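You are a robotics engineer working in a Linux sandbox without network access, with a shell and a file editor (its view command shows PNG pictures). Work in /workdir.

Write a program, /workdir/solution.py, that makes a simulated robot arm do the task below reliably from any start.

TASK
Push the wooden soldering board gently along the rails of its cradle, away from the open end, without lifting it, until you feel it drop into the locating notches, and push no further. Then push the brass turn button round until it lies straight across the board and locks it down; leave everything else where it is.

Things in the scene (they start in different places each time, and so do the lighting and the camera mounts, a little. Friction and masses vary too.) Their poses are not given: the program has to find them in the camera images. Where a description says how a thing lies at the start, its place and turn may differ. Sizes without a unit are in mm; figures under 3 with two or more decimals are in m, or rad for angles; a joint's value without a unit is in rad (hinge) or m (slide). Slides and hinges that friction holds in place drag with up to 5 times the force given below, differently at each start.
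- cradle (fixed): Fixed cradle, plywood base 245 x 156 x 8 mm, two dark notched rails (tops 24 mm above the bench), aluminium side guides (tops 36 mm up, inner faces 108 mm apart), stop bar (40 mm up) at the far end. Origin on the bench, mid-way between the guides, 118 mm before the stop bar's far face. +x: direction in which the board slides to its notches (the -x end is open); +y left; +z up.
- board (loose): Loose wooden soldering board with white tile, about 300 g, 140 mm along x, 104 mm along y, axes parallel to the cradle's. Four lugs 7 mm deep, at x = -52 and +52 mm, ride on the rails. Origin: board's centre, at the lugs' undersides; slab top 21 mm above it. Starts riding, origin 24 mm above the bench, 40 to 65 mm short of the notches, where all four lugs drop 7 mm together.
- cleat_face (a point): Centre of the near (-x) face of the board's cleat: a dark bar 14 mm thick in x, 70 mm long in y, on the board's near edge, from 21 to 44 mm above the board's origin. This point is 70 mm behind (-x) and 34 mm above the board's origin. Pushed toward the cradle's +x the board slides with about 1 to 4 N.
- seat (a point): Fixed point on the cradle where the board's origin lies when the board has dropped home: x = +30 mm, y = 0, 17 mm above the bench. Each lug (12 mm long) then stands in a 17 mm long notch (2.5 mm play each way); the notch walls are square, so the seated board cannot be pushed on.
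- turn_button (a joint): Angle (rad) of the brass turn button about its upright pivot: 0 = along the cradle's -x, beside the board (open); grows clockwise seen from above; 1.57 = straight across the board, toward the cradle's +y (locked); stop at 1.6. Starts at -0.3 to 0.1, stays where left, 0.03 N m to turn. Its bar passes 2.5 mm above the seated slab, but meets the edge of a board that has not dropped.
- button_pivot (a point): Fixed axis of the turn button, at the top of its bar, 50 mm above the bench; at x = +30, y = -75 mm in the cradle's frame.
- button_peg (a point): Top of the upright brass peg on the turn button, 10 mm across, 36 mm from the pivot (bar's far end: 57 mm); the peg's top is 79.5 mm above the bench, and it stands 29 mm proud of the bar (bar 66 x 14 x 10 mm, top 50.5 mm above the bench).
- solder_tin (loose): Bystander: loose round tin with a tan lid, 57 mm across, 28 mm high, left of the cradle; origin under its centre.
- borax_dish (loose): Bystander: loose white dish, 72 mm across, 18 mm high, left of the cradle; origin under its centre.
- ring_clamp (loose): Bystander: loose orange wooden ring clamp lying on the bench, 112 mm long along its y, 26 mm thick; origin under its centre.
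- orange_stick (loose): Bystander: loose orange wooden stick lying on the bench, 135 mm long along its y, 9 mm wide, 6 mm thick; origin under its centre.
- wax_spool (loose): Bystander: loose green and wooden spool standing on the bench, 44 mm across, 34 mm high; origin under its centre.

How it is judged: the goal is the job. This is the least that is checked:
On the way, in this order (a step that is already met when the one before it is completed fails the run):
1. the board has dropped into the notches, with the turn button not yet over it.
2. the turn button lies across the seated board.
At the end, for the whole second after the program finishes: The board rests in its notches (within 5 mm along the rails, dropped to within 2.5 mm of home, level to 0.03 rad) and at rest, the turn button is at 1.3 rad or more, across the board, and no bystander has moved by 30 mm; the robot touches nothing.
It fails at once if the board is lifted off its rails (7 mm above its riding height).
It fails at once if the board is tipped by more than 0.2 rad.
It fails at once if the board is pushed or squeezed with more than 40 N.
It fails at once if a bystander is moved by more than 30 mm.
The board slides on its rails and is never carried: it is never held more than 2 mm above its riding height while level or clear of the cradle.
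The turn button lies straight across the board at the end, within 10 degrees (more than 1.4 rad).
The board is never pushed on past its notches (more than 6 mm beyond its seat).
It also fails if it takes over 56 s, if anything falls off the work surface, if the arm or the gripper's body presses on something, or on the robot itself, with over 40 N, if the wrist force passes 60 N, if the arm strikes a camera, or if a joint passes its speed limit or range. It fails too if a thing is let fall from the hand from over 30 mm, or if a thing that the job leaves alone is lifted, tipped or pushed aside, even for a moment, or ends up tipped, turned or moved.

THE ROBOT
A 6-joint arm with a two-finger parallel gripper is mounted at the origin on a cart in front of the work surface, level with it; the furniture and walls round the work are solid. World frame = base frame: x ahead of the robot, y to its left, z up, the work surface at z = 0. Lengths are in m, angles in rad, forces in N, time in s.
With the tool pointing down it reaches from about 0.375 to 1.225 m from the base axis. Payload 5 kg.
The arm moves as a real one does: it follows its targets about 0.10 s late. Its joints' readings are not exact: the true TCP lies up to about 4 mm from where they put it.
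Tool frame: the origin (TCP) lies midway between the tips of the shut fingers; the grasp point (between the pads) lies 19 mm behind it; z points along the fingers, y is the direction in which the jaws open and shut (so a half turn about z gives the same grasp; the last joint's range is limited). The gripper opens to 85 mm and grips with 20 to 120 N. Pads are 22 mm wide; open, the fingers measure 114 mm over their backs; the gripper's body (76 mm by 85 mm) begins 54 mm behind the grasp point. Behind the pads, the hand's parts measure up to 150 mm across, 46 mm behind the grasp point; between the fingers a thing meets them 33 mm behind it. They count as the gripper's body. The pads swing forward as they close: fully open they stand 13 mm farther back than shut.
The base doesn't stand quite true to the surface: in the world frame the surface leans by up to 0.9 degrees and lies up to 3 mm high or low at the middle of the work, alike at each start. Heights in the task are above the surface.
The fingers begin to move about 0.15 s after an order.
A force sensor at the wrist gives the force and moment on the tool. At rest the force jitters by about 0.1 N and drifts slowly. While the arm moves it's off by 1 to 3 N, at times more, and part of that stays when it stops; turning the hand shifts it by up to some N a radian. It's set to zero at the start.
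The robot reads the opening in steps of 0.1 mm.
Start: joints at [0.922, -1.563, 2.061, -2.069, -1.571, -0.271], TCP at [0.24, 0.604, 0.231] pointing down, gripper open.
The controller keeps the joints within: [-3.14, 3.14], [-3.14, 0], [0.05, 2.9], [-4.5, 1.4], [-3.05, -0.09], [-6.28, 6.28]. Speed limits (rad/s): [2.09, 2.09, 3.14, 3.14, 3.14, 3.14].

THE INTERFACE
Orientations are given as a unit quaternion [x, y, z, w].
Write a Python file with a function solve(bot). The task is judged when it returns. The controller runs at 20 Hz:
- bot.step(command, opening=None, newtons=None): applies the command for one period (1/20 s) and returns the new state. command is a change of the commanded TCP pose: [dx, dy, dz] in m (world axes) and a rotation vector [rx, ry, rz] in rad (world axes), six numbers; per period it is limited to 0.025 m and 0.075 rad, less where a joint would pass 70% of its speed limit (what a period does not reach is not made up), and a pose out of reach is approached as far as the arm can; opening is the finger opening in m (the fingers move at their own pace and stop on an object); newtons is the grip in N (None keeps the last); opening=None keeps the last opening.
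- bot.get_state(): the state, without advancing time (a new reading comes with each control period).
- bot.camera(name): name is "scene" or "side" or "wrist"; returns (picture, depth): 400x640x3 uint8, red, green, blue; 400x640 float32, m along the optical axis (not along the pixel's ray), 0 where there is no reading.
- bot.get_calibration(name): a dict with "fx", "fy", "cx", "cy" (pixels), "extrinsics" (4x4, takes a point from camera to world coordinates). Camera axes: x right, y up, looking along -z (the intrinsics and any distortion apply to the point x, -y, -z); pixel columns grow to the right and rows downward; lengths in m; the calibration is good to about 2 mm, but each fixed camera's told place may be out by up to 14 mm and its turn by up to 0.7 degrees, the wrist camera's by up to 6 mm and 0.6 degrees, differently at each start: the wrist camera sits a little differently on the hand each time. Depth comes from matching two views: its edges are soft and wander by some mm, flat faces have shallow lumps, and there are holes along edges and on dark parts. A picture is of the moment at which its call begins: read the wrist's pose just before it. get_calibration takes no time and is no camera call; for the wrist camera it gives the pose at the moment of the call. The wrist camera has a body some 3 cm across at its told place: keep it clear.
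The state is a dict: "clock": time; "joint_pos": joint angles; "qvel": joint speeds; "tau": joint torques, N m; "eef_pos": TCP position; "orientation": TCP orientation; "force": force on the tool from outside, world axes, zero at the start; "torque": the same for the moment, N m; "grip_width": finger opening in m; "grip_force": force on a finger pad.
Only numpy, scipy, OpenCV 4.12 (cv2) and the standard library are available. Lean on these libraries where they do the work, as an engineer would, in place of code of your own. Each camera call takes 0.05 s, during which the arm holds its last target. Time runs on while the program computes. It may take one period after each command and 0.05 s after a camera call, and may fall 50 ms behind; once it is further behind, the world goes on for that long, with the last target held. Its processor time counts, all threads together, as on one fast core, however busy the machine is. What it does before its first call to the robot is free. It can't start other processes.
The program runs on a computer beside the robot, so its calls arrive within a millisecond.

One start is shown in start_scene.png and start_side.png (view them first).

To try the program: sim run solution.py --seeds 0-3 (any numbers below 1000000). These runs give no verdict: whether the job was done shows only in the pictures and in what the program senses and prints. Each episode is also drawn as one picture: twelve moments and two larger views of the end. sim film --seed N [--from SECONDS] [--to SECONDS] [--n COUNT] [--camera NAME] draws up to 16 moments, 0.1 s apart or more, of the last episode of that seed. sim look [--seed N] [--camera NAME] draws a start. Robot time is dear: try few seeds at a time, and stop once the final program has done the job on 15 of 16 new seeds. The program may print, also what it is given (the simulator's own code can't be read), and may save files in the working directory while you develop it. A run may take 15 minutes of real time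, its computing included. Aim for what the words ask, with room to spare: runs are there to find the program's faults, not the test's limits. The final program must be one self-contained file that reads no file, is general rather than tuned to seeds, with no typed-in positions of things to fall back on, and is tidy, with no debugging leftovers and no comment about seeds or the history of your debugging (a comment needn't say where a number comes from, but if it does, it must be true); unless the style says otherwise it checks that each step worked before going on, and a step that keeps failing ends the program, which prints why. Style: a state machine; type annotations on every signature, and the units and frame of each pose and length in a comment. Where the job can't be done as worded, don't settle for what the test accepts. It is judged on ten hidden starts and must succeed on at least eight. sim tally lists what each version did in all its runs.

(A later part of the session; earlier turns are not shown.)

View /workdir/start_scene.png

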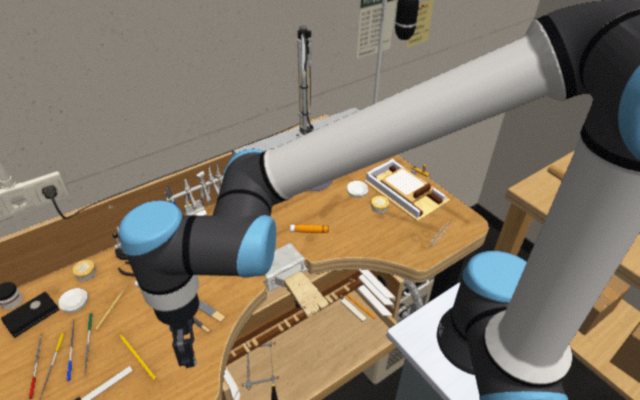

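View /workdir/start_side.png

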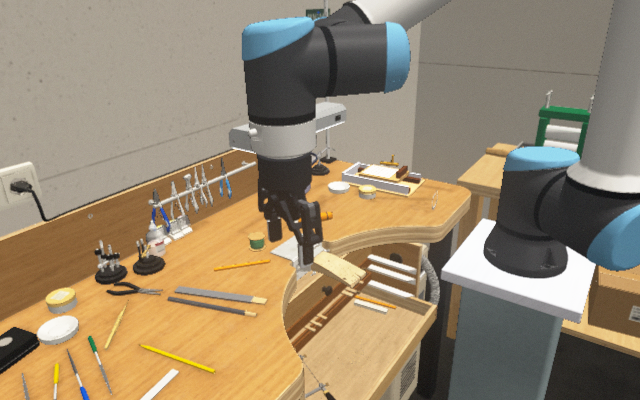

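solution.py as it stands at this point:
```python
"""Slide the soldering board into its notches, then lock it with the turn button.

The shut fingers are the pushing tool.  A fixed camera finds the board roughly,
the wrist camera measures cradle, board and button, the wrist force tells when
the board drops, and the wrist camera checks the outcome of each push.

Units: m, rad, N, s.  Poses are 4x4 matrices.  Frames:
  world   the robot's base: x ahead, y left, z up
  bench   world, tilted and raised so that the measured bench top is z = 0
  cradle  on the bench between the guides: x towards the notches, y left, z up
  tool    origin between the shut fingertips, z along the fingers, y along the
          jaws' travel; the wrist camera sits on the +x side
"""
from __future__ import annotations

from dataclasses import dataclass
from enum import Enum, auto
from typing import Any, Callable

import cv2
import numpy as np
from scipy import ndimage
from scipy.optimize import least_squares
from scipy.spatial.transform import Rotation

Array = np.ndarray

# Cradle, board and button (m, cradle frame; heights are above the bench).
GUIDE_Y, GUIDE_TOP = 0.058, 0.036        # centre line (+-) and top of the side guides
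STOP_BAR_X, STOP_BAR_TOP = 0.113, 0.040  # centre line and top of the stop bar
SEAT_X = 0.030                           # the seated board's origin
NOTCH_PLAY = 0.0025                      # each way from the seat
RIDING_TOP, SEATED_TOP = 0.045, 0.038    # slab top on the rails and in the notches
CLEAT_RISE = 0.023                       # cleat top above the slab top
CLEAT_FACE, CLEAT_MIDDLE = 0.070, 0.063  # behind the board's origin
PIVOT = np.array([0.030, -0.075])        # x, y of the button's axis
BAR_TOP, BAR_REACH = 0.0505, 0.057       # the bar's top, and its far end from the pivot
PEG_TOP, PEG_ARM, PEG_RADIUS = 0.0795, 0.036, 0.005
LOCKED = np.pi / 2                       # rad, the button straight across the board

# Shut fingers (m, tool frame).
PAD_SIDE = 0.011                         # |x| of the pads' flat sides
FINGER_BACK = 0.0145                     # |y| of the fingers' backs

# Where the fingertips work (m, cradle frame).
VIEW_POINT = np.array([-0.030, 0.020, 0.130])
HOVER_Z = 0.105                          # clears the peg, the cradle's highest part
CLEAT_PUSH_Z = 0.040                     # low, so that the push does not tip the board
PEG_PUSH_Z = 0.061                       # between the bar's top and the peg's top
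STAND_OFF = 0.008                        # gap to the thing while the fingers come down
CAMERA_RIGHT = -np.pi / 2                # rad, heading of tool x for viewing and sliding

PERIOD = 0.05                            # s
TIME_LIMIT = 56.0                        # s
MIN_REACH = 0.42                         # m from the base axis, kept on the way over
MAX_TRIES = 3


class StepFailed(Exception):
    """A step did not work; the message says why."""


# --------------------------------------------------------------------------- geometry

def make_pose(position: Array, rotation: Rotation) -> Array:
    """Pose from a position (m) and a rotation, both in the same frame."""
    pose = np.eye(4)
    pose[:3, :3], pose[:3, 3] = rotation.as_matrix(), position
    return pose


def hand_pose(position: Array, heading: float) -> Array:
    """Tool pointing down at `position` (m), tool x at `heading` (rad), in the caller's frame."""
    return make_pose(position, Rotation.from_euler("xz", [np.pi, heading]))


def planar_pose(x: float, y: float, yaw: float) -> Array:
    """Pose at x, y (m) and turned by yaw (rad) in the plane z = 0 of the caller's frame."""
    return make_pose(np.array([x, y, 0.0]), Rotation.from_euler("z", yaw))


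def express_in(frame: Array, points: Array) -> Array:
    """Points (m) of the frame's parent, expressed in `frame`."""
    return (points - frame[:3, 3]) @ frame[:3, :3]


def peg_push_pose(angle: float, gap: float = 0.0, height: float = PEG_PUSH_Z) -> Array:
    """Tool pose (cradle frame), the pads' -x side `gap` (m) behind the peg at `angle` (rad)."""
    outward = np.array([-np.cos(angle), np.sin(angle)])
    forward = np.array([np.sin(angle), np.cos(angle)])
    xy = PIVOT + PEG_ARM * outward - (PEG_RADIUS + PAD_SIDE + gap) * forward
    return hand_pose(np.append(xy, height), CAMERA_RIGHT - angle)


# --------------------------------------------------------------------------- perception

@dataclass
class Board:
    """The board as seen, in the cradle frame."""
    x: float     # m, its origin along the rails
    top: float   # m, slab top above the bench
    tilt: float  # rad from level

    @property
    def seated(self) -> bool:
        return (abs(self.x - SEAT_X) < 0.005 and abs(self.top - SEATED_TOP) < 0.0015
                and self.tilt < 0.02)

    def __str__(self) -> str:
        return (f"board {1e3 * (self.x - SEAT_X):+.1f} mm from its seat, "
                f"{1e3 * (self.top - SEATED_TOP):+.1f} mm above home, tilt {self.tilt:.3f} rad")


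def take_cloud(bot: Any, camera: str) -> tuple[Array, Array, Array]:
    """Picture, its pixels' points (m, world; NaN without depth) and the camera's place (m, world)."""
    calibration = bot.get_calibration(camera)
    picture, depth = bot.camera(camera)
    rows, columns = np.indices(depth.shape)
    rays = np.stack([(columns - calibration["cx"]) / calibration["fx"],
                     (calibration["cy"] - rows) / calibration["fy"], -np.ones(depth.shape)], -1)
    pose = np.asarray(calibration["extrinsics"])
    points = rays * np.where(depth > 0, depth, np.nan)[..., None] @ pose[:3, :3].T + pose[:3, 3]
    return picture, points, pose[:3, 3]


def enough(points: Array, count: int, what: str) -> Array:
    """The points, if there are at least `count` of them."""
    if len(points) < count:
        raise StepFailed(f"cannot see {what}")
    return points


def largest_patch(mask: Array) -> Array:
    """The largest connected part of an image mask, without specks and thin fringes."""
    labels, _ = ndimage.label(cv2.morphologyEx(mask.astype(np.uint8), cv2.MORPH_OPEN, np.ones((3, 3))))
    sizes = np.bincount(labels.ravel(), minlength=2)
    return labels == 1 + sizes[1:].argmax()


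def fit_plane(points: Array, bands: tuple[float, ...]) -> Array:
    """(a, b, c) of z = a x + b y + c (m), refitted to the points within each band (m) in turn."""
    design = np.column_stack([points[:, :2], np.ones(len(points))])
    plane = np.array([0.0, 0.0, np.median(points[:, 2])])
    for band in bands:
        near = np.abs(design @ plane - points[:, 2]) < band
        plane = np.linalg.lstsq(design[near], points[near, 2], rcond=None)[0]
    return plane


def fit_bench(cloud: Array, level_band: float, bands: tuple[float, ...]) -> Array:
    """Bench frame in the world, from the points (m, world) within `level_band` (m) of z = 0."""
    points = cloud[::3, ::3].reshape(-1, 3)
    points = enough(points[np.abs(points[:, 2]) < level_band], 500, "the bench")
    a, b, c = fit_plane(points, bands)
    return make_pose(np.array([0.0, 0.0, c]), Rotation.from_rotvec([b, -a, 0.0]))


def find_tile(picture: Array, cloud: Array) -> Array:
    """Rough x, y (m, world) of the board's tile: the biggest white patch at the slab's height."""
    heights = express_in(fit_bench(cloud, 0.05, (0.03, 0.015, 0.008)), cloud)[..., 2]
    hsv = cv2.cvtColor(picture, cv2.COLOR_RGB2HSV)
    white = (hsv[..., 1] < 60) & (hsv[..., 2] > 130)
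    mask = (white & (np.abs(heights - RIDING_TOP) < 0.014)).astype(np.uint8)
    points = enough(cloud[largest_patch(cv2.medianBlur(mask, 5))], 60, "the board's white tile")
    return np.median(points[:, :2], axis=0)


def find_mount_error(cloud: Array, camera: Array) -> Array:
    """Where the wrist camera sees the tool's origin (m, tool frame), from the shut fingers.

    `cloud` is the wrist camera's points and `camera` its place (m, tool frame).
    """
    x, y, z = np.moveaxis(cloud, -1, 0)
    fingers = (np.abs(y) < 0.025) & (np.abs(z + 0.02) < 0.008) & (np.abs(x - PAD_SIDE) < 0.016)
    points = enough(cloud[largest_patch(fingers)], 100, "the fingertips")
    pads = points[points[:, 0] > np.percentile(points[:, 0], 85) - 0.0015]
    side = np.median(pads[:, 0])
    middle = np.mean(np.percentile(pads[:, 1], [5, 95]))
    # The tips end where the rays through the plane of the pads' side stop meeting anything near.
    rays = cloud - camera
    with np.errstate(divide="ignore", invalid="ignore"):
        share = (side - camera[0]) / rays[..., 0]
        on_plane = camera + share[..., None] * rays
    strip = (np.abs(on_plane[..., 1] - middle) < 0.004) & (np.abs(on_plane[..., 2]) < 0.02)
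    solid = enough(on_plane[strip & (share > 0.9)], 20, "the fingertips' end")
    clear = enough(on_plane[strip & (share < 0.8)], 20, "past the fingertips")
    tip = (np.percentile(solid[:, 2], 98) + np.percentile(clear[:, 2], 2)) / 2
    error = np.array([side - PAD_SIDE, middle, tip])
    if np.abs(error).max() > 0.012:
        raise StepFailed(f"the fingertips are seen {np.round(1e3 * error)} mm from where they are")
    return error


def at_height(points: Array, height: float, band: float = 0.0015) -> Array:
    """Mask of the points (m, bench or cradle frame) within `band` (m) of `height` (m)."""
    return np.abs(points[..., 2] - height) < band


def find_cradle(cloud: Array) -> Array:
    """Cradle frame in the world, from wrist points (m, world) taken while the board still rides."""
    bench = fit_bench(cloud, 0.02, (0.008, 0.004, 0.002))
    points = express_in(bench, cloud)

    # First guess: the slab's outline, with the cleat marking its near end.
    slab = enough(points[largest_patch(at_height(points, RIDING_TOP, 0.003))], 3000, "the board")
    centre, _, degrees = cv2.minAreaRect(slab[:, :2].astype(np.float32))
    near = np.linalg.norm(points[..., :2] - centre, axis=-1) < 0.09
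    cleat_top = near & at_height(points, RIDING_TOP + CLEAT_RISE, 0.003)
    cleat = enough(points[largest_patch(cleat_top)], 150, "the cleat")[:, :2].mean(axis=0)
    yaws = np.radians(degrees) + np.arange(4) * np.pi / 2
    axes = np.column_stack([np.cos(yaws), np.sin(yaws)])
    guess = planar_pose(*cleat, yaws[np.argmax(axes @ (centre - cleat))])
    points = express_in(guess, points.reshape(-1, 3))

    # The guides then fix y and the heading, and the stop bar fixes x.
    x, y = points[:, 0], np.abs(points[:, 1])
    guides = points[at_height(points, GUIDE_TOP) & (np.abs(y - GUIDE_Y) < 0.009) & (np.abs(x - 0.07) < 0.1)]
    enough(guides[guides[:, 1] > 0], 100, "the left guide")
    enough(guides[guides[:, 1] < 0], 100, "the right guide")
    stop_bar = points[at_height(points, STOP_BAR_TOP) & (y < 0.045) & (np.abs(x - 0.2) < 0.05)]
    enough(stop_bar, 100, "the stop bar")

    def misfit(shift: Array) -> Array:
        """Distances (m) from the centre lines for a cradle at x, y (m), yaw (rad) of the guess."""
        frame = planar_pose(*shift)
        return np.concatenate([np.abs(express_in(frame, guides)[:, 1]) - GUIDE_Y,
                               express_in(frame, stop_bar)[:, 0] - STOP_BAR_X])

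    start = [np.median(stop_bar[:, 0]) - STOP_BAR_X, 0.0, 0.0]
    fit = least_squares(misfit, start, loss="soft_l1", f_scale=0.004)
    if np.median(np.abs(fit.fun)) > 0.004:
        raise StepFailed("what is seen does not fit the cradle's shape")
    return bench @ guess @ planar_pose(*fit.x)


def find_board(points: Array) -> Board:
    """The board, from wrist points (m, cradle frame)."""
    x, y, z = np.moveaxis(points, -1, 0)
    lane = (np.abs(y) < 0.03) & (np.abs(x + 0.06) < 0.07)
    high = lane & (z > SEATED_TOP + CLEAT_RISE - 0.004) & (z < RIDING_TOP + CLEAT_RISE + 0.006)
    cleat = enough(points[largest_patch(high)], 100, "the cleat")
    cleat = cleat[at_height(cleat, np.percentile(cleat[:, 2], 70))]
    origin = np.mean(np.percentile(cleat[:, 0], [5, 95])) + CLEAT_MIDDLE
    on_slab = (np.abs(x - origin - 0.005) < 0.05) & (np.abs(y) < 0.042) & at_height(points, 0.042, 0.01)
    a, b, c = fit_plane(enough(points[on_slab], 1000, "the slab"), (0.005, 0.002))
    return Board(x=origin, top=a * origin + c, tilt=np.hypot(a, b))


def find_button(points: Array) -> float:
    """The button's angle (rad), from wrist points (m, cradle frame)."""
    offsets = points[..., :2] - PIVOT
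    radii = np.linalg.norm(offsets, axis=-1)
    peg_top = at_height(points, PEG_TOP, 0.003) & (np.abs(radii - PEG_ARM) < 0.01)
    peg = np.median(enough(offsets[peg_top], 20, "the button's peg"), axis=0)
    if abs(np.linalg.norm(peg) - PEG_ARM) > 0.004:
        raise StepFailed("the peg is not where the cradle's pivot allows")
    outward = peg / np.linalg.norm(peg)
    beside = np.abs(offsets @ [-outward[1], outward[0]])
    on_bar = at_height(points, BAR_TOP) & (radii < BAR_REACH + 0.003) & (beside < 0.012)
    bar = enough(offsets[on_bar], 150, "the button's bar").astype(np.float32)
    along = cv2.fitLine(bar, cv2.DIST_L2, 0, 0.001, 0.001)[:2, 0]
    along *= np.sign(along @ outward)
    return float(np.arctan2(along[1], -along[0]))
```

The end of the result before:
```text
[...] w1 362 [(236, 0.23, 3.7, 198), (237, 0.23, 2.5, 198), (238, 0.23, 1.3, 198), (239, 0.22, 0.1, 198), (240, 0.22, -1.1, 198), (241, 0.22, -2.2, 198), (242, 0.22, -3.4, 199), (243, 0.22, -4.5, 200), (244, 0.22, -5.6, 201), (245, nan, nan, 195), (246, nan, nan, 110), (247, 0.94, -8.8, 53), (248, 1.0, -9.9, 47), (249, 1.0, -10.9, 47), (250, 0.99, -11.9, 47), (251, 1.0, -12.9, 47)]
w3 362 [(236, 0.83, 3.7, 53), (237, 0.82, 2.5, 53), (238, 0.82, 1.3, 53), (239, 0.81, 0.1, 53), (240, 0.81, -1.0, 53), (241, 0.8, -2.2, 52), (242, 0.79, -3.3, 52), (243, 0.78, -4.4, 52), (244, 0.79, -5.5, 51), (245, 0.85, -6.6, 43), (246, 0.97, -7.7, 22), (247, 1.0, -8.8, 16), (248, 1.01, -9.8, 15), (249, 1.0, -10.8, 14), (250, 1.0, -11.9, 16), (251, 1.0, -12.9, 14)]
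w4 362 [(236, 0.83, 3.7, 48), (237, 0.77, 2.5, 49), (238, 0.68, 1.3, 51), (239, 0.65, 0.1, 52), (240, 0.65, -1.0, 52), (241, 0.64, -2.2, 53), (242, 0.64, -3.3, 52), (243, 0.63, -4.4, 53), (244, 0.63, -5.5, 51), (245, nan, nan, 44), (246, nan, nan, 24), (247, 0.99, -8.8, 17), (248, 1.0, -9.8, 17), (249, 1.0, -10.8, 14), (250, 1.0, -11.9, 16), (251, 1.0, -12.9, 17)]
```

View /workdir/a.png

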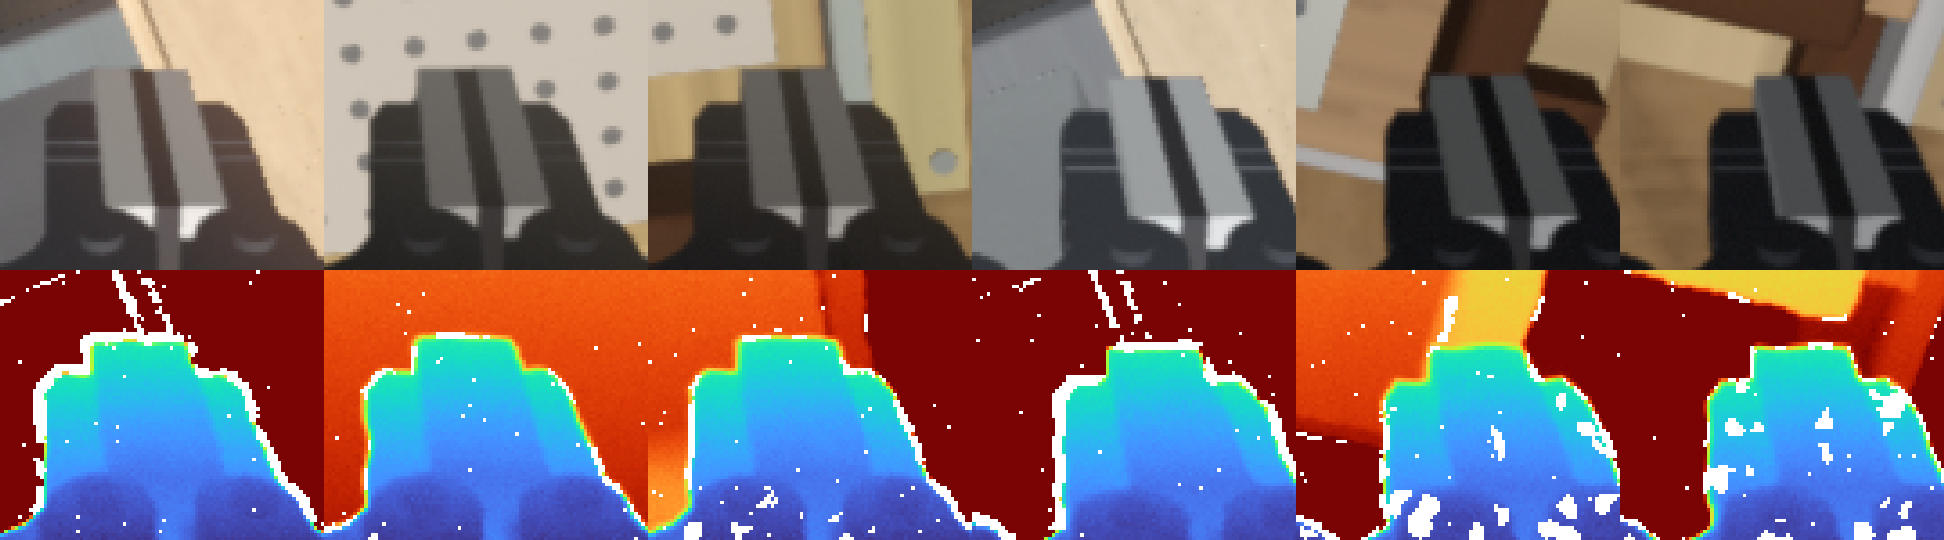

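```bash
cd /workdir; python3 - <<'E'
s=open('solution.py').read()
s=s.replace("""    points = enough(cloud[largest_patch(cv2.medianBlur(mask, 5))], 60, "the board's white tile")
    return np.median(points[:, :2], axis=0)""","""    points = enough(cloud[largest_patch(cv2.medianBlur(mask, 5))], 60, "the board's white tile")
    return np.nanmedian(points[:, :2], axis=0)""")
s=s.replace("share > 0.9)","share > 0.95)").replace("share < 0.8)","share < 0.9)")
s=s.replace("guess = planar_pose(*cleat, yaws","guess = planar_pose(*centre, yaws")
s=s.replace("(np.abs(y - GUIDE_Y) < 0.009) & (np.abs(x - 0.07) < 0.1)]","(np.abs(y - GUIDE_Y) < 0.01) & (np.abs(x) < 0.1)]")
s=s.replace("(np.abs(x - 0.2) < 0.05)]","(np.abs(x - 0.135) < 0.045)]")
s+='''

# --------------------------------------------------------------------------- motion

class Arm:
    """Smooth moves of the commanded tool pose, guarded by the wrist force."""

    def __init__(self, bot: Any) -> None:
        self.bot = bot
        self.state: dict[str, Any] = bot.get_state()
        self.target = self.pose             # commanded tool pose, world
        self.force_zero = np.zeros(3)       # N, world

    @property
    def pose(self) -> Array:
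        """Measured tool pose, world."""
        return make_pose(self.state["eef_pos"], Rotation.from_quat(self.state["orientation"]))

    @property
    def force(self) -> Array:
        """Force on the tool since the last rest (N, world)."""
        return self.state["force"] - self.force_zero

    def step(self, pose: Array) -> None:
        """Command the tool pose (world) for one period, fingers shut."""
        turn = Rotation.from_matrix(pose[:3, :3] @ self.target[:3, :3].T).as_rotvec()
        self.state = self.bot.step(np.append(pose[:3, 3] - self.target[:3, 3], turn), 0.0, 60.0)
        self.target = pose

    def rest(self, seconds: float = 0.4) -> None:
        """Hold still, touching nothing, and take the force then read as zero."""
        forces = []
        for _ in range(round(seconds / PERIOD)):
            self.step(self.target)
            forces.append(self.state["force"])
        self.force_zero = np.mean(forces[-3:], axis=0)

    def move(self, goal: Array, speed: float = 0.12, max_force: float = 12.0) -> None:
        """Go to a pose (world) at a mean `speed` (m/s); back away from over `max_force` (N)."""
        start = self.target
        shift = goal[:3, 3] - start[:3, 3]
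        rotation = Rotation.from_matrix(start[:3, :3])
        turn = (Rotation.from_matrix(goal[:3, :3]) * rotation.inv()).as_rotvec()
        seconds = max(np.linalg.norm(shift) / speed, np.linalg.norm(turn) / 0.85, 0.3)
        shares = 0.5 - 0.5 * np.cos(np.linspace(0.0, np.pi, int(seconds / PERIOD) + 2))
        path = [make_pose(start[:3, 3] + share * shift, Rotation.from_rotvec(share * turn) * rotation)
                for share in shares]
        for index, pose in enumerate(path):
            self.step(pose)
            if np.linalg.norm(self.force) > max_force:
                for earlier in path[max(index - 10, 0):index][::-1]:
                    self.step(earlier)
                raise StepFailed("the hand met something on its way")

    def settle(self) -> None:
        """Come to rest and check that the tool stands at its target."""
        self.rest()
        goal, self.target = self.target, self.pose
        if np.linalg.norm(goal[:3, 3] - self.target[:3, 3]) > 0.002:
            raise StepFailed("the arm did not reach its target")
        self.target = goal


# --------------------------------------------------------------------------- the job

class State(Enum):
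    PREPARE = auto()
    FIND_CRADLE = auto()
    SLIDE_BOARD = auto()
    TURN_BUTTON = auto()
    INSPECT = auto()
    DONE = auto()


class Job:
    """One handler for each state; a handler returns the next state or raises StepFailed."""

    def __init__(self, bot: Any) -> None:
        self.bot = bot
        self.arm = Arm(bot)
        self.mount_error = np.zeros(3)  # m, tool frame
        self.cradle = np.eye(4)         # pose, world
        self.board = Board(np.nan, np.nan, np.nan)
        self.button = np.nan            # rad

    def wrist_cloud(self) -> Array:
        """The wrist camera's points (m, world), corrected for its mount."""
        _, cloud, _ = take_cloud(self.bot, "wrist")
        return cloud - self.arm.pose[:3, :3] @ self.mount_error

    def tool_in_cradle(self) -> Array:
        """Commanded tool pose, cradle frame."""
        return np.linalg.inv(self.cradle) @ self.arm.target

    def rise(self) -> None:
        """Lift the fingertips straight up to where they clear the cradle."""
        pose = self.tool_in_cradle()
        if pose[2, 3] < HOVER_Z - 0.001:
            pose[2, 3] = HOVER_Z
            self.arm.move(self.cradle @ pose)

    def come_down(self, pose: Array) -> None:
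        """Bring the tool to a pose (cradle frame) from straight above, and zero the force there."""
        self.rise()
        above = pose.copy()
        above[2, 3] = HOVER_Z
        self.arm.move(self.cradle @ above)
        self.arm.settle()
        self.arm.move(self.cradle @ pose, speed=0.05, max_force=6.0)
        self.arm.settle()

    def prepare(self) -> State:
        """Shut the fingers and use them to calibrate the wrist camera's mount."""
        self.arm.rest(1.3)
        if self.arm.state["grip_width"] > 0.002:
            raise StepFailed("the fingers did not shut")
        _, cloud, camera = take_cloud(self.bot, "wrist")
        tool = self.arm.pose
        self.mount_error = find_mount_error(express_in(tool, cloud), express_in(tool, camera))
        return State.FIND_CRADLE

    def find_cradle(self) -> State:
        """Go to where the scene camera sees the board, and measure the cradle from there."""
        picture, cloud, _ = take_cloud(self.bot, "scene")
        tile = find_tile(picture, cloud)
        self.arm.move(hand_pose(np.append(tile + [-0.02, 0.02], VIEW_POINT[2]), CAMERA_RIGHT), speed=0.25)
        self.arm.settle()
        self.cradle = find_cradle(self.wrist_cloud())
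        self.arm.move(self.cradle @ hand_pose(VIEW_POINT, CAMERA_RIGHT))
        self.arm.settle()
        self.cradle = find_cradle(self.wrist_cloud())
        return State.INSPECT

    def inspect(self) -> State:
        """Look at board and button from above, and choose what is left to do."""
        self.rise()
        self.arm.move(self.cradle @ hand_pose(VIEW_POINT, CAMERA_RIGHT))
        self.arm.settle()
        points = express_in(self.cradle, self.wrist_cloud())
        self.board, self.button = find_board(points), find_button(points)
        print(f"{self.arm.state['clock']:.1f} s: {self.board}; button at {self.button:.3f} rad")
        if not self.board.seated:
            return State.SLIDE_BOARD
        return State.DONE if abs(self.button - LOCKED) < 0.07 else State.TURN_BUTTON

    def slide_board(self) -> State:
        def pose(x: float) -> Array:
            return hand_pose(np.array([x - CLEAT_FACE - FINGER_BACK, 0.0, CLEAT_PUSH_Z]), CAMERA_RIGHT)
        x = self.board.x - STAND_OFF
        self.come_down(pose(x))
        while x < SEAT_X + 0.006:
            x += PERIOD * (0.015 if x < SEAT_X - 0.01 else 0.004)
            self.arm.step(self.cradle @ pose(x))
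            if np.linalg.norm(self.arm.force) > 8:
                break
        self.arm.move(self.cradle @ pose(x - STAND_OFF), speed=0.02, max_force=30)
        return State.INSPECT

    def turn_button(self) -> State:
        a = self.button
        self.come_down(peg_push_pose(a, STAND_OFF))
        self.arm.move(self.cradle @ peg_push_pose(a), speed=0.01)
        while a < LOCKED + 0.05:
            a += PERIOD * (0.4 if a < LOCKED - 0.15 else 0.1)
            self.arm.step(self.cradle @ peg_push_pose(a))
            if np.linalg.norm(self.arm.force) > 9:
                break
        self.arm.move(self.cradle @ peg_push_pose(a, STAND_OFF), speed=0.02, max_force=30)
        return State.INSPECT


def solve(bot: Any) -> None:
    job = Job(bot)
    handlers: dict[State, Callable[[], State]] = {
        State.PREPARE: job.prepare, State.FIND_CRADLE: job.find_cradle, State.INSPECT: job.inspect,
        State.SLIDE_BOARD: job.slide_board, State.TURN_BUTTON: job.turn_button}
    state = State.PREPARE
    seen = []
    while state is not State.DONE:
        if state is not State.INSPECT and state in seen: return
        seen.append(state)
        state = handlers[state]()
'''
open('solution.py','w').write(s)
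E
cat > wrap.txt <<'E'

_solve=solve
def solve(bot):
    import pickle,sys
    L={'steps':[],'cams':[]};jobs=[]
    oi=Job.__init__
    def ni(s,b): oi(s,b);jobs.append(s)
    Job.__init__=ni
    class W:
        def get_state(s): return bot.get_state()
        def get_calibration(s,n): return bot.get_calibration(n)
        def camera(s,n):
            c=bot.get_calibration(n);st=bot.get_state();r=bot.camera(n);L['cams'].append((n,c,r[0],r[1],st));return r
        def step(s,*a):
            r=bot.step(*a);f=sys._getframe();names=[]
            while f: names.append(f.f_code.co_name);f=f.f_back
            L['steps'].append((r,names[2:6],jobs[0].arm.force_zero.copy()));return r
    key=int(abs(bot.get_calibration('scene')['extrinsics'][0,3])*1e6)
    try: _solve(W())
    finally:
        j=jobs[0];L['cradle']=j.cradle;L['mount']=j.mount_error
        print('key',key,'cradle',np.round(j.cradle[:3,3]*1e3,1),round(np.arctan2(j.cradle[1,0],j.cradle[0,0]),3),'mount',np.round(j.mount_error*1e3,1))
        pickle.dump(L,open('log/%d.pkl'%key,'wb'))
E
mkdir -p log; python3 t1.py | grep -v '^ '; cat solution.py wrap.txt > dev.py; sim run dev.py --seeds 0-1
```

```text
scene [ 499.46 -194.05]
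side [  772.89 -1214.76]
scene [ 488.06 -135.72]
side [  750.7  -1241.73]
scene [ 529.11 -193.11]
side [  762.03 -1228.37]
scene [ 490.59 -220.74]
side [ 486.87 -220.53]
w1 [-1.56 -3.66 -6.53]
w3 [-1.47 -3.65 -6.22]
w4 [-1.43 -3.82 -6.87]
[ 500.44 -143.56    6.74] 0.12574113686204177 board -55.5 mm from its seat, +7.6 mm above home, tilt 0.002 rad -0.09286472201347351 0.05626940727233887
[ 500.45 -143.84    6.64] 0.12661101780378042 board -55.4 mm from its seat, +7.6 mm above home, tilt 0.003 rad -0.08233043551445007 0.04582095146179199
w1 [-2.37  2.06 -7.21]
w3 [-2.42  2.18 -7.32]
w4 [-2.41  2.07 -8.23]
[ 540.95 -190.33    7.8 ] -0.24684820231624102 board -43.3 mm from its seat, +7.6 mm above home, tilt 0.002 rad -0.09016384184360504 0.048326969146728516
[ 540.77 -190.36    7.74] -0.2471986825816976 board -43.1 mm from its seat, +7.6 mm above home, tilt 0.002 rad -0.0841052234172821 0.044389963150024414
seed 0: ran (32.35 s)
  peaks (forces smoothed over 0.04 s; joint_speed as a share of its limit): {'wrist_N': 13.69, 'joint_speed': 0.45}
  printed:
    6.8 s: board -42.9 mm from its seat, +7.6 mm above home, tilt 0.002 rad; button at -0.075 rad
    18.1 s: board +3.8 mm from its seat, +0.6 mm above home, tilt 0.003 rad; button at -0.078 rad
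    31.0 s: board +3.8 mm from its seat, +0.6 mm above home, tilt 0.003 rad; button at 1.573 rad
    key 306298 cradle [ 543.  -193.    -0.6] -0.246 mount [-2.4  2.2 -8.2]
seed 1: ran (33.15 s)
  peaks (forces smoothed over 0.04 s; joint_speed as a share of its limit): {'wrist_N': 12.35, 'joint_speed': 0.43}
  printed:
    6.8 s: board -55.3 mm from its seat, +7.6 mm above home, tilt 0.003 rad; button at -0.069 rad
    18.9 s: board +3.6 mm from its seat, +0.6 mm above home, tilt 0.002 rad; button at -0.070 rad
    31.8 s: board +3.8 mm from its seat, +0.6 mm above home, tilt 0.002 rad; button at 1.569 rad
    key 286704 cradle [ 496.8 -145.2   -1.1] 0.128 mount [-1.6 -3.7 -7.7]
seed 0 drawn, picture: /workdir/pics/film_8_0.png
seed 1 drawn, picture: /workdir/pics/film_8_1.png
2 run
```

```bash
cd /workdir; cat > f.py <<'E'
import pickle,sys,numpy as np
from scipy.spatial.transform import Rotation as R
np.set_printoptions(precision=2,suppress=True,linewidth=200)
def series(L,name):
    C=L['cradle'];out=[]
    for s,n,z in L['steps']:
        if any(k in n[:2] for k in name) and 'come_down' not in n:
            p=(s['eef_pos']-C[:3,3])@C[:3,:3];f=(s['force']-z)@C[:3,:3]
            Rm=C[:3,:3].T@R.from_quat(s['orientation']).as_matrix()
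            a=(-np.pi/2-np.arctan2(Rm[1,0],Rm[0,0])+1)%(2*np.pi)-1
            out.append((s['clock'],*(p*1e3),a,*f,*((s['force']-z)@C[:3,:3]@Rm),*(s['torque']@C[:3,:3])))
    return np.array(out)
if __name__=='__main__':
  for k in sys.argv[1:]:
    L=pickle.load(open('log/%s.pkl'%k,'rb'))
    S=series(L,['slide_board']);print(k)
    for i,r in enumerate(S):
        if r[1]+84.5>24 or i%4==0: print('%.2f x %.1f'%(r[0],r[1]+84.5),r[5:8],r[11:])
    S=series(L,['turn_button'])
    for i,r in enumerate(S):
        if r[4]>1.52 or i%4==0: print('%.2f a %.3f'%(r[0],r[4]),r[8:11])
E
python3 f.py 306298 286704
```

View /workdir/pics/film_8_0.png

```text
306298
9.85 x -20.9 [-0.12  0.06  0.12] [-0.05  0.04 -0.02]
10.05 x -18.5 [-0.46  0.3  -0.05] [-0.05  0.01 -0.02]
10.25 x -15.5 [-0.49  0.12  0.14] [-0.05  0.02 -0.02]
10.45 x -12.6 [-1.62  0.47  0.89] [-0.05  0.34 -0.02]
10.65 x -9.6 [-0.97 -0.03  1.14] [-0.06  0.31 -0.02]
10.85 x -6.6 [-1.43 -0.05  0.55] [-0.05  0.29 -0.02]
11.05 x -3.6 [-0.75  0.39  0.11] [-0.04  0.28 -0.01]
11.25 x -0.7 [-1.39  0.12 -0.17] [-0.06  0.28 -0.02]
11.45 x 2.4 [-1.18 -0.06 -0.87] [-0.05  0.26 -0.02]
11.65 x 5.3 [-0.96  0.25 -0.05] [-0.05  0.24 -0.02]
11.85 x 8.3 [-0.83 -0.1  -0.64] [-0.04  0.22 -0.02]
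12.05 x 11.3 [-0.81  0.19 -1.28] [-0.05  0.21 -0.02]
12.25 x 14.3 [-1.06  0.63 -0.72] [-0.04  0.24 -0.02]
12.45 x 17.3 [-1.46  0.26 -0.55] [-0.04  0.23 -0.02]
12.65 x 20.1 [-0.67  0.45 -0.6 ] [-0.04  0.19 -0.02]
12.85 x 21.0 [-0.88  0.41 -0.49] [-0.04  0.22 -0.02]
13.05 x 21.8 [-0.58  0.15 -0.52] [-0.05  0.21 -0.01]
13.25 x 22.6 [-0.73  0.19 -0.64] [-0.05  0.22 -0.01]
13.45 x 23.4 [-1.27  0.28 -0.43] [-0.04  0.23 -0.01]
13.60 x 24.0 [-1.14  0.12 -0.79] [-0.05  0.22 -0.02]
13.65 x 24.2 [-1.17 -0.01 -0.8 ] [-0.06  0.23 -0.01]
13.70 x 24.4 [-0.96 -0.02 -0.77] [-0.06  0.22 -0.02]
13.75 x 24.7 [-0.97  0.11 -0.72] [-0.05  0.22 -0.02]
13.80 x 24.8 [-0.98 -0.11 -0.54] [-0.05  0.23 -0.02]
13.85 x 25.0 [-1.02  0.12 -0.62] [-0.05  0.22 -0.02]
13.90 x 25.2 [-1.14  0.13 -0.55] [-0.04  0.22 -0.02]
13.95 x 25.5 [-1.44  0.12 -0.51] [-0.05  0.23 -0.02]
14.00 x 25.6 [-1.19  0.37 -0.44] [-0.04  0.22 -0.01]
14.05 x 25.9 [-1.28  0.41 -0.67] [-0.04  0.23 -0.01]
14.10 x 26.0 [-1.3   0.36 -0.33] [-0.05  0.23 -0.02]
14.15 x 26.2 [-1.28  0.55 -0.66] [-0.04  0.23 -0.01]
14.20 x 26.5 [-1.11  0.32 -0.61] [-0.05  0.23 -0.02]
14.25 x 26.6 [-1.11  0.23 -0.58] [-0.05  0.22 -0.02]
14.30 x 26.8 [-1.17  0.33 -0.59] [-0.05  0.22 -0.02]
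14.35 x 27.0 [-1.13  0.22 -0.6 ] [-0.04  0.23 -0.02]
14.40 x 27.2 [-0.91 -0.02 -0.7 ] [-0.05  0.22 -0.01]
14.45 x 27.5 [-1.11  0.07 -0.68] [-0.05  0.23 -0.02]
14.50 x 27.7 [-1.07  0.24 -0.46] [-0.05  0.24 -0.02]
14.55 x 27.8 [-1.08  0.03 -0.63] [-0.06  0.23 -0.02]
14.60 x 28.0 [-1.09  0.1  -0.62] [-0.06  0.23 -0.01]
14.65 x 28.2 [-1.05 -0.13 -0.76] [-0.07  0.22 -0.01]
14.70 x 28.5 [-0.96  0.01 -0.85] [-0.08  0.22 -0.02]
14.75 x 28.7 [-1.01 -0.24 -0.5 ] [-0.12  0.19 -0.02]
14.80 x 28.9 [-0.17  0.05  0.06] [-0.05  0.01 -0.02]
14.85 x 29.2 [-0.25  0.02 -0.07] [-0.05  0.02 -0.02]
14.90 x 29.3 [-1.36 -0.09  0.53] [-0.07  0.3  -0.03]
14.95 x 29.5 [-1.45  0.01  0.96] [-0.05  0.34 -0.02]
15.00 x 29.7 [-1.48 -0.01  0.79] [-0.06  0.33 -0.02]
15.05 x 29.9 [-1.44 -0.08  1.11] [-0.05  0.32 -0.02]
15.10 x 30.1 [-1.5   0.25  1.13] [-0.06  0.33 -0.02]
15.15 x 30.3 [-1.82  0.05  0.94] [-0.06  0.33 -0.01]
15.20 x 30.5 [-1.49 -0.15  1.04] [-0.05  0.32 -0.02]
15.25 x 30.7 [-1.42  0.08  1.03] [-0.06  0.32 -0.01]
15.30 x 30.9 [-1.39 -0.13  0.85] [-0.06  0.31 -0.02]
15.35 x 31.1 [-1.31 -0.19  0.83] [-0.06  0.32 -0.02]
15.40 x 31.3 [-1.43 -0.13  0.92] [-0.06  0.32 -0.02]
15.45 x 31.5 [-1.34  0.09  0.9 ] [-0.06  0.32 -0.02]
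15.50 x 31.7 [-1.42 -0.23  0.9 ] [-0.06  0.32 -0.02]
15.55 x 31.9 [-1.45 -0.41  0.58] [-0.06  0.32 -0.03]
15.60 x 32.1 [-1.21 -0.34  0.8 ] [-0.06  0.32 -0.01]
15.65 x 32.3 [-0.91 -0.23  0.57] [-0.06  0.3  -0.03]
15.70 x 32.5 [-1.12  0.09  0.74] [-0.05  0.3  -0.02]
15.75 x 32.7 [-0.86  0.08  0.61] [-0.05  0.3  -0.02]
15.80 x 32.9 [-1.16  0.29  0.56] [-0.04  0.31 -0.02]
15.85 x 33.1 [-1.28  0.16  0.6 ] [-0.06  0.31 -0.01]
15.90 x 33.3 [-1.25  0.25  0.52] [-0.05  0.31 -0.02]
15.95 x 33.5 [-1.34  0.46  0.56] [-0.05  0.31 -0.01]
16.00 x 33.7 [-1.36  0.38  0.75] [-0.05  0.31 -0.01]
16.05 x 33.9 [-1.33  0.2   0.61] [-0.05  0.31 -0.02]
16.10 x 34.1 [-3.83  0.79  2.95] [ 0.05  0.98 -0.01]
16.15 x 34.2 [-6.14  1.43  5.54] [ 0.26  1.53 -0.  ]
16.20 x 34.3 [-9.53  1.2   8.92] [ 0.22  2.39 -0.  ]
16.25 x 34.3 [-10.56   1.33  10.39] [0.23 2.65 0.  ]
16.30 x 34.2 [-7.3   1.03  7.24] [ 0.2   1.84 -0.  ]
16.35 x 34.0 [-0.2   0.29  0.27] [-0.01  0.02 -0.02]
16.40 x 33.4 [-0.37 -0.19  0.18] [-0.05 -0.01 -0.02]
16.45 x 32.4 [-0.16 -0.04 -0.03] [-0.04 -0.01 -0.01]
16.50 x 31.2 [ 0.29  0.46 -0.04] [-0.04 -0.01 -0.01]
16.55 x 29.9 [-0.09  0.48 -0.07] [-0.03  0.02 -0.01]
16.60 x 28.7 [-0.19  0.18  0.04] [-0.03  0.03 -0.02]
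16.65 x 27.8 [-0.32  0.39  0.05] [-0.03  0.05 -0.01]
21.10 a -0.078 [-0.04  0.01 -0.03]
21.30 a -0.078 [-0.25  0.18  0.14]
21.50 a -0.078 [-0.14  0.05  0.47]
21.70 a -0.078 [0.25 0.1  0.47]
21.90 a -0.078 [-0.   -0.09  0.06]
22.10 a -0.034 [ 3.99 -0.13  0.98]
22.30 a 0.045 [ 2.96 -0.2   1.52]
22.50 a 0.125 [3.71 0.29 0.97]
22.70 a 0.205 [3.41 0.21 0.83]
22.90 a 0.285 [3.11 0.71 0.58]
23.10 a 0.365 [3.68 1.06 0.2 ]
23.30 a 0.445 [ 3.67  0.84 -0.32]
23.50 a 0.525 [3.44 1.77 0.23]
23.70 a 0.605 [ 4.76  1.96 -0.76]
23.90 a 0.685 [ 3.69  1.44 -0.42]
24.10 a 0.765 [ 3.8   2.11 -1.05]
24.30 a 0.845 [ 4.09  1.86 -1.28]
24.50 a 0.925 [ 4.92  2.26 -1.61]
24.70 a 1.005 [ 5.1   3.06 -1.94]
24.90 a 1.085 [ 4.89  3.23 -1.9 ]
25.10 a 1.165 [ 4.87  3.51 -1.77]
25.30 a 1.245 [ 5.09  3.11 -2.3 ]
25.50 a 1.325 [ 4.64  3.5  -2.  ]
25.70 a 1.404 [ 5.37  3.17 -1.94]
25.90 a 1.437 [ 5.06  3.72 -1.42]
26.10 a 1.458 [ 4.82  3.65 -2.24]
26.30 a 1.478 [ 4.98  3.84 -0.96]
26.50 a 1.498 [ 5.28  3.49 -1.41]
26.70 a 1.518 [ 5.44  4.02 -1.11]
26.75 a 1.523 [ 5.07  3.45 -1.09]
26.80 a 1.528 [ 5.21  3.26 -1.1 ]
26.85 a 1.533 [ 5.64  3.43 -1.03]
26.90 a 1.538 [ 5.36  3.6  -0.98]
26.95 a 1.543 [ 5.28  3.82 -1.12]
27.00 a 1.548 [ 5.52  3.84 -1.44]
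27.05 a 1.553 [ 5.13  3.9  -1.23]
27.10 a 1.558 [ 4.49  3.89 -0.63]
27.15 a 1.563 [ 4.79  3.59 -0.85]
27.20 a 1.568 [ 5.33  3.75 -1.04]
27.25 a 1.573 [ 4.89  3.9  -0.62]
27.30 a 1.578 [ 4.62  4.06 -0.35]
27.35 a 1.583 [ 5.01  4.25 -0.56]
27.40 a 1.588 [ 4.87  4.17 -1.05]
27.45 a 1.593 [ 4.88  4.23 -1.4 ]
27.50 a 1.598 [ 5.1   4.44 -1.43]
27.55 a 1.603 [ 5.15  4.38 -0.83]
27.60 a 1.608 [ 5.39  4.31 -1.2 ]
27.65 a 1.613 [ 5.45  4.07 -1.03]
27.70 a 1.617 [ 5.33  4.2  -0.75]
27.75 a 1.620 [ 5.21  4.06 -0.92]
27.80 a 1.621 [3.51 2.52 0.66]
27.85 a 1.622 [1.56 0.38 0.14]
27.90 a 1.622 [0.98 0.41 0.29]
27.95 a 1.622 [1.39 0.16 0.12]
28.00 a 1.622 [1.33 0.55 0.11]
28.05 a 1.622 [ 1.33  0.62 -0.2 ]
28.10 a 1.622 [0.99 0.64 0.04]
28.15 a 1.622 [1.22 0.9  0.73]
286704
9.85 x -33.3 [-0.26  0.02  0.03] [ 0.03  0.02 -0.02]
10.05 x -31.0 [0.35 0.   0.15] [ 0.02  0.   -0.01]
10.25 x -28.0 [ 0.1  -0.16 -0.1 ] [ 0.02  0.   -0.02]
10.45 x -25.0 [-1.05  0.02  0.95] [ 0.01  0.26 -0.02]
10.65 x -22.0 [-1.16 -0.    0.22] [ 0.03  0.31 -0.02]
10.85 x -19.0 [-1.35  0.45  0.77] [ 0.02  0.32 -0.01]
11.05 x -16.0 [-1.4  0.2  0.7] [ 0.02  0.31 -0.01]
11.25 x -13.0 [-1.27 -0.12  0.57] [ 0.02  0.32 -0.01]
11.45 x -10.0 [-1.24 -0.41  0.41] [ 0.    0.31 -0.01]
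11.65 x -7.0 [-1.45 -0.41  0.5 ] [ 0.03  0.32 -0.02]
11.85 x -4.0 [-1.85 -0.35  0.89] [ 0.02  0.32 -0.02]
12.05 x -1.0 [-1.16 -0.42  0.61] [ 0.02  0.32 -0.02]
12.25 x 2.0 [-1.51  0.22  0.82] [ 0.02  0.32 -0.02]
12.45 x 5.0 [-1.57 -0.07  1.21] [ 0.01  0.33 -0.02]
12.65 x 8.0 [-1.56  0.36  1.47] [ 0.02  0.33 -0.02]
12.85 x 11.0 [-1.4   0.23  0.95] [ 0.02  0.33 -0.02]
13.05 x 14.0 [-1.65  0.05  1.21] [ 0.02  0.34 -0.01]
13.25 x 17.0 [-1.13  0.4   1.16] [ 0.02  0.33 -0.02]
13.45 x 19.9 [-1.31 -0.24  1.12] [ 0.01  0.3  -0.02]
13.65 x 21.3 [-1.16  0.05  0.93] [ 0.02  0.34 -0.01]
13.85 x 22.0 [-1.19  0.31  0.54] [ 0.03  0.33 -0.01]
14.05 x 22.9 [-1.34  0.11  0.88] [ 0.02  0.33 -0.02]
14.25 x 23.7 [-1.34  0.16  1.17] [ 0.03  0.33 -0.01]
14.35 x 24.0 [-1.52  0.13  0.92] [ 0.02  0.33 -0.02]
14.40 x 24.2 [-1.62  0.23  0.9 ] [ 0.02  0.33 -0.02]
14.45 x 24.5 [-1.87  0.41  0.68] [ 0.03  0.34 -0.02]
14.50 x 24.7 [-1.77  0.5   0.46] [ 0.03  0.34 -0.02]
14.55 x 24.9 [-1.66  0.32  0.62] [ 0.01  0.33 -0.02]
14.60 x 25.0 [-1.4   0.36  0.59] [ 0.02  0.33 -0.  ]
14.65 x 25.3 [-1.52  0.14  0.76] [ 0.02  0.33 -0.02]
14.70 x 25.5 [-1.31  0.26  0.72] [ 0.02  0.33 -0.01]
14.75 x 25.6 [-1.35  0.11  0.66] [ 0.02  0.33 -0.02]
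14.80 x 25.9 [-1.42  0.16  0.69] [ 0.01  0.33 -0.01]
14.85 x 26.0 [-1.49  0.33  0.99] [ 0.02  0.34 -0.02]
14.90 x 26.3 [-1.49  0.26  0.69] [ 0.02  0.33 -0.02]
14.95 x 26.4 [-1.68  0.21  0.65] [ 0.01  0.33 -0.02]
15.00 x 26.6 [-1.44 -0.01  0.87] [ 0.02  0.33 -0.02]
15.05 x 26.8 [-1.65  0.26  0.69] [ 0.01  0.33 -0.02]
15.10 x 27.1 [-1.66 -0.25  0.79] [ 0.01  0.33 -0.02]
15.15 x 27.2 [-1.7  -0.26  0.65] [ 0.01  0.32 -0.02]
15.20 x 27.4 [-1.58 -0.22  0.42] [ 0.01  0.32 -0.02]
15.25 x 27.7 [-1.53  0.01  0.32] [ 0.01  0.31 -0.02]
15.30 x 27.8 [-1.66  0.15  0.19] [ 0.01  0.31 -0.01]
15.35 x 28.0 [-1.34 -0.18  0.36] [ 0.01  0.31 -0.02]
15.40 x 28.2 [-1.29 -0.09  0.34] [-0.    0.3  -0.02]
15.45 x 28.4 [-1.4  -0.25  0.18] [-0.01  0.29 -0.02]
15.50 x 28.6 [-1.16 -0.31 -0.16] [-0.01  0.28 -0.02]
15.55 x 28.8 [-1.2  -0.32 -0.57] [-0.04  0.24 -0.02]
15.60 x 29.1 [-0.35 -0.22 -0.52] [ 0.02 -0.01 -0.02]
15.65 x 29.3 [-0.37 -0.12 -0.6 ] [ 0.03  0.   -0.02]
15.70 x 29.5 [-0.44 -0.3  -0.65] [ 0.03 -0.   -0.02]
15.75 x 29.6 [-1.71  0.1  -0.05] [ 0.    0.34 -0.02]
15.80 x 29.9 [-1.59 -0.04  0.09] [ 0.02  0.32 -0.02]
15.85 x 30.0 [-1.73 -0.    0.31] [ 0.02  0.32 -0.02]
15.90 x 30.2 [-1.76 -0.01  0.05] [ 0.03  0.32 -0.02]
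15.95 x 30.4 [-1.8  -0.07  0.32] [ 0.02  0.33 -0.02]
16.00 x 30.6 [-1.82 -0.25  0.32] [ 0.02  0.32 -0.02]
16.05 x 30.8 [-1.99 -0.08  0.33] [ 0.01  0.33 -0.03]
16.10 x 31.0 [-1.99 -0.27  0.44] [ 0.02  0.32 -0.02]
16.15 x 31.2 [-1.81 -0.19  0.42] [ 0.02  0.33 -0.02]
16.20 x 31.4 [-2.08 -0.08  0.46] [ 0.02  0.32 -0.03]
16.25 x 31.6 [-1.9  -0.05  0.42] [ 0.01  0.33 -0.02]
16.30 x 31.8 [-1.8   0.13  0.48] [ 0.01  0.32 -0.03]
16.35 x 32.1 [-1.92 -0.16  0.53] [ 0.02  0.32 -0.02]
16.40 x 32.2 [-1.8  -0.16  0.52] [ 0.01  0.32 -0.02]
16.45 x 32.4 [-1.71 -0.09  0.5 ] [ 0.02  0.32 -0.02]
16.50 x 32.6 [-1.84 -0.18  0.47] [ 0.02  0.33 -0.03]
16.55 x 32.8 [-1.89  0.    0.49] [ 0.01  0.33 -0.02]
16.60 x 33.0 [-1.79 -0.01  0.56] [ 0.02  0.33 -0.03]
16.65 x 33.2 [-1.77  0.03  0.71] [ 0.01  0.33 -0.02]
16.70 x 33.4 [-1.92  0.02  0.73] [ 0.02  0.33 -0.02]
16.75 x 33.6 [-1.98  0.08  0.87] [ 0.02  0.32 -0.02]
16.80 x 33.8 [-1.84 -0.09  0.69] [ 0.02  0.32 -0.03]
16.85 x 34.0 [-1.76 -0.    0.57] [ 0.01  0.33 -0.02]
16.90 x 34.2 [-1.63 -0.07  0.63] [ 0.02  0.33 -0.02]
16.95 x 34.4 [-4.54  0.42  2.75] [ 0.15  1.   -0.01]
17.00 x 34.5 [-6.33  1.35  5.11] [ 0.39  1.46 -0.01]
17.05 x 34.6 [-8.83  1.83  7.55] [0.52 2.12 0.  ]
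17.10 x 34.7 [-10.04   2.09   8.9 ] [0.58 2.42 0.01]
17.15 x 34.5 [-6.97  1.77  6.5 ] [0.46 1.68 0.  ]
17.20 x 34.3 [-0.18  0.32 -0.39] [ 0.04 -0.03 -0.02]
17.25 x 33.7 [-0.18  0.07 -0.38] [ 0.01 -0.03 -0.02]
17.30 x 32.7 [ 0.01 -0.29 -0.31] [ 0.01 -0.02 -0.02]
17.35 x 31.5 [ 0.08 -0.27 -1.05] [ 0.03 -0.01 -0.01]
17.40 x 30.2 [-0.06 -0.39 -0.69] [ 0.03  0.01 -0.01]
17.45 x 29.0 [-0.1   0.14  0.06] [ 0.02  0.03 -0.02]
17.50 x 28.1 [ 0.06  0.03 -0.47] [ 0.03  0.03 -0.01]
21.95 a -0.070 [ 0.05 -0.02  0.12]
22.15 a -0.070 [ 0.1  -0.02  0.16]
22.35 a -0.070 [ 0.36  0.27 -0.08]
22.55 a -0.070 [0.15 0.17 0.25]
22.75 a -0.070 [ 0.07 -0.05  0.28]
22.95 a -0.044 [ 3.63 -0.54  2.07]
23.15 a 0.033 [ 4.18 -0.11  3.1 ]
23.35 a 0.113 [4.28 0.75 2.41]
23.55 a 0.193 [3.84 0.21 2.58]
23.75 a 0.273 [4.3  0.32 2.3 ]
23.95 a 0.353 [3.19 0.53 1.95]
24.15 a 0.433 [3.83 1.31 0.78]
24.35 a 0.513 [5.01 0.69 1.01]
24.55 a 0.593 [4.06 1.21 0.76]
24.75 a 0.673 [3.21 1.67 0.82]
24.95 a 0.753 [ 3.54  2.44 -0.35]
25.15 a 0.833 [ 3.45  2.67 -1.85]
25.35 a 0.913 [ 4.1   3.39 -1.72]
25.55 a 0.993 [ 4.13  2.52 -1.05]
25.75 a 1.073 [ 3.77  3.1  -1.52]
25.95 a 1.153 [ 3.46  3.25 -2.5 ]
26.15 a 1.233 [ 4.37  3.23 -1.62]
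26.35 a 1.313 [ 3.83  3.01 -1.49]
26.55 a 1.393 [ 4.41  3.27 -1.49]
26.75 a 1.440 [ 4.21  3.78 -2.22]
26.95 a 1.461 [ 3.92  4.16 -2.21]
27.15 a 1.481 [ 3.85  3.41 -1.9 ]
27.35 a 1.501 [ 4.03  4.21 -2.26]
27.55 a 1.521 [ 3.88  4.01 -2.06]
27.60 a 1.526 [ 3.82  4.38 -2.21]
27.65 a 1.531 [ 3.89  4.01 -1.81]
27.70 a 1.536 [ 3.76  4.13 -2.28]
27.75 a 1.541 [ 4.16  4.64 -2.4 ]
27.80 a 1.546 [ 4.25  4.38 -2.46]
27.85 a 1.551 [ 3.87  4.44 -2.04]
27.90 a 1.556 [ 3.73  4.43 -1.81]
27.95 a 1.561 [ 3.95  4.43 -1.94]
28.00 a 1.566 [ 3.82  4.33 -2.18]
28.05 a 1.571 [ 3.54  4.51 -1.87]
28.10 a 1.576 [ 3.32  4.28 -1.85]
28.15 a 1.581 [ 3.47  4.61 -1.83]
28.20 a 1.586 [ 3.6   4.62 -1.7 ]
28.25 a 1.591 [ 3.59  4.22 -1.8 ]
28.30 a 1.596 [ 3.5   4.18 -1.69]
28.35 a 1.601 [ 3.35  4.23 -1.91]
28.40 a 1.606 [ 3.6   4.17 -2.  ]
28.45 a 1.611 [ 3.72  3.71 -1.55]
28.50 a 1.616 [ 3.3   3.95 -1.94]
28.55 a 1.620 [ 3.78  3.9  -1.75]
28.60 a 1.623 [ 3.64  4.03 -1.68]
28.65 a 1.624 [1.17 1.52 0.96]
28.70 a 1.625 [-1.05 -0.19  0.7 ]
28.75 a 1.625 [-0.9  -0.03  0.23]
28.80 a 1.625 [-1.28  0.33  0.22]
28.85 a 1.625 [-0.88  0.01  0.39]
28.90 a 1.625 [-0.86  0.25  0.36]
28.95 a 1.625 [-0.65  0.48  0.56]
```

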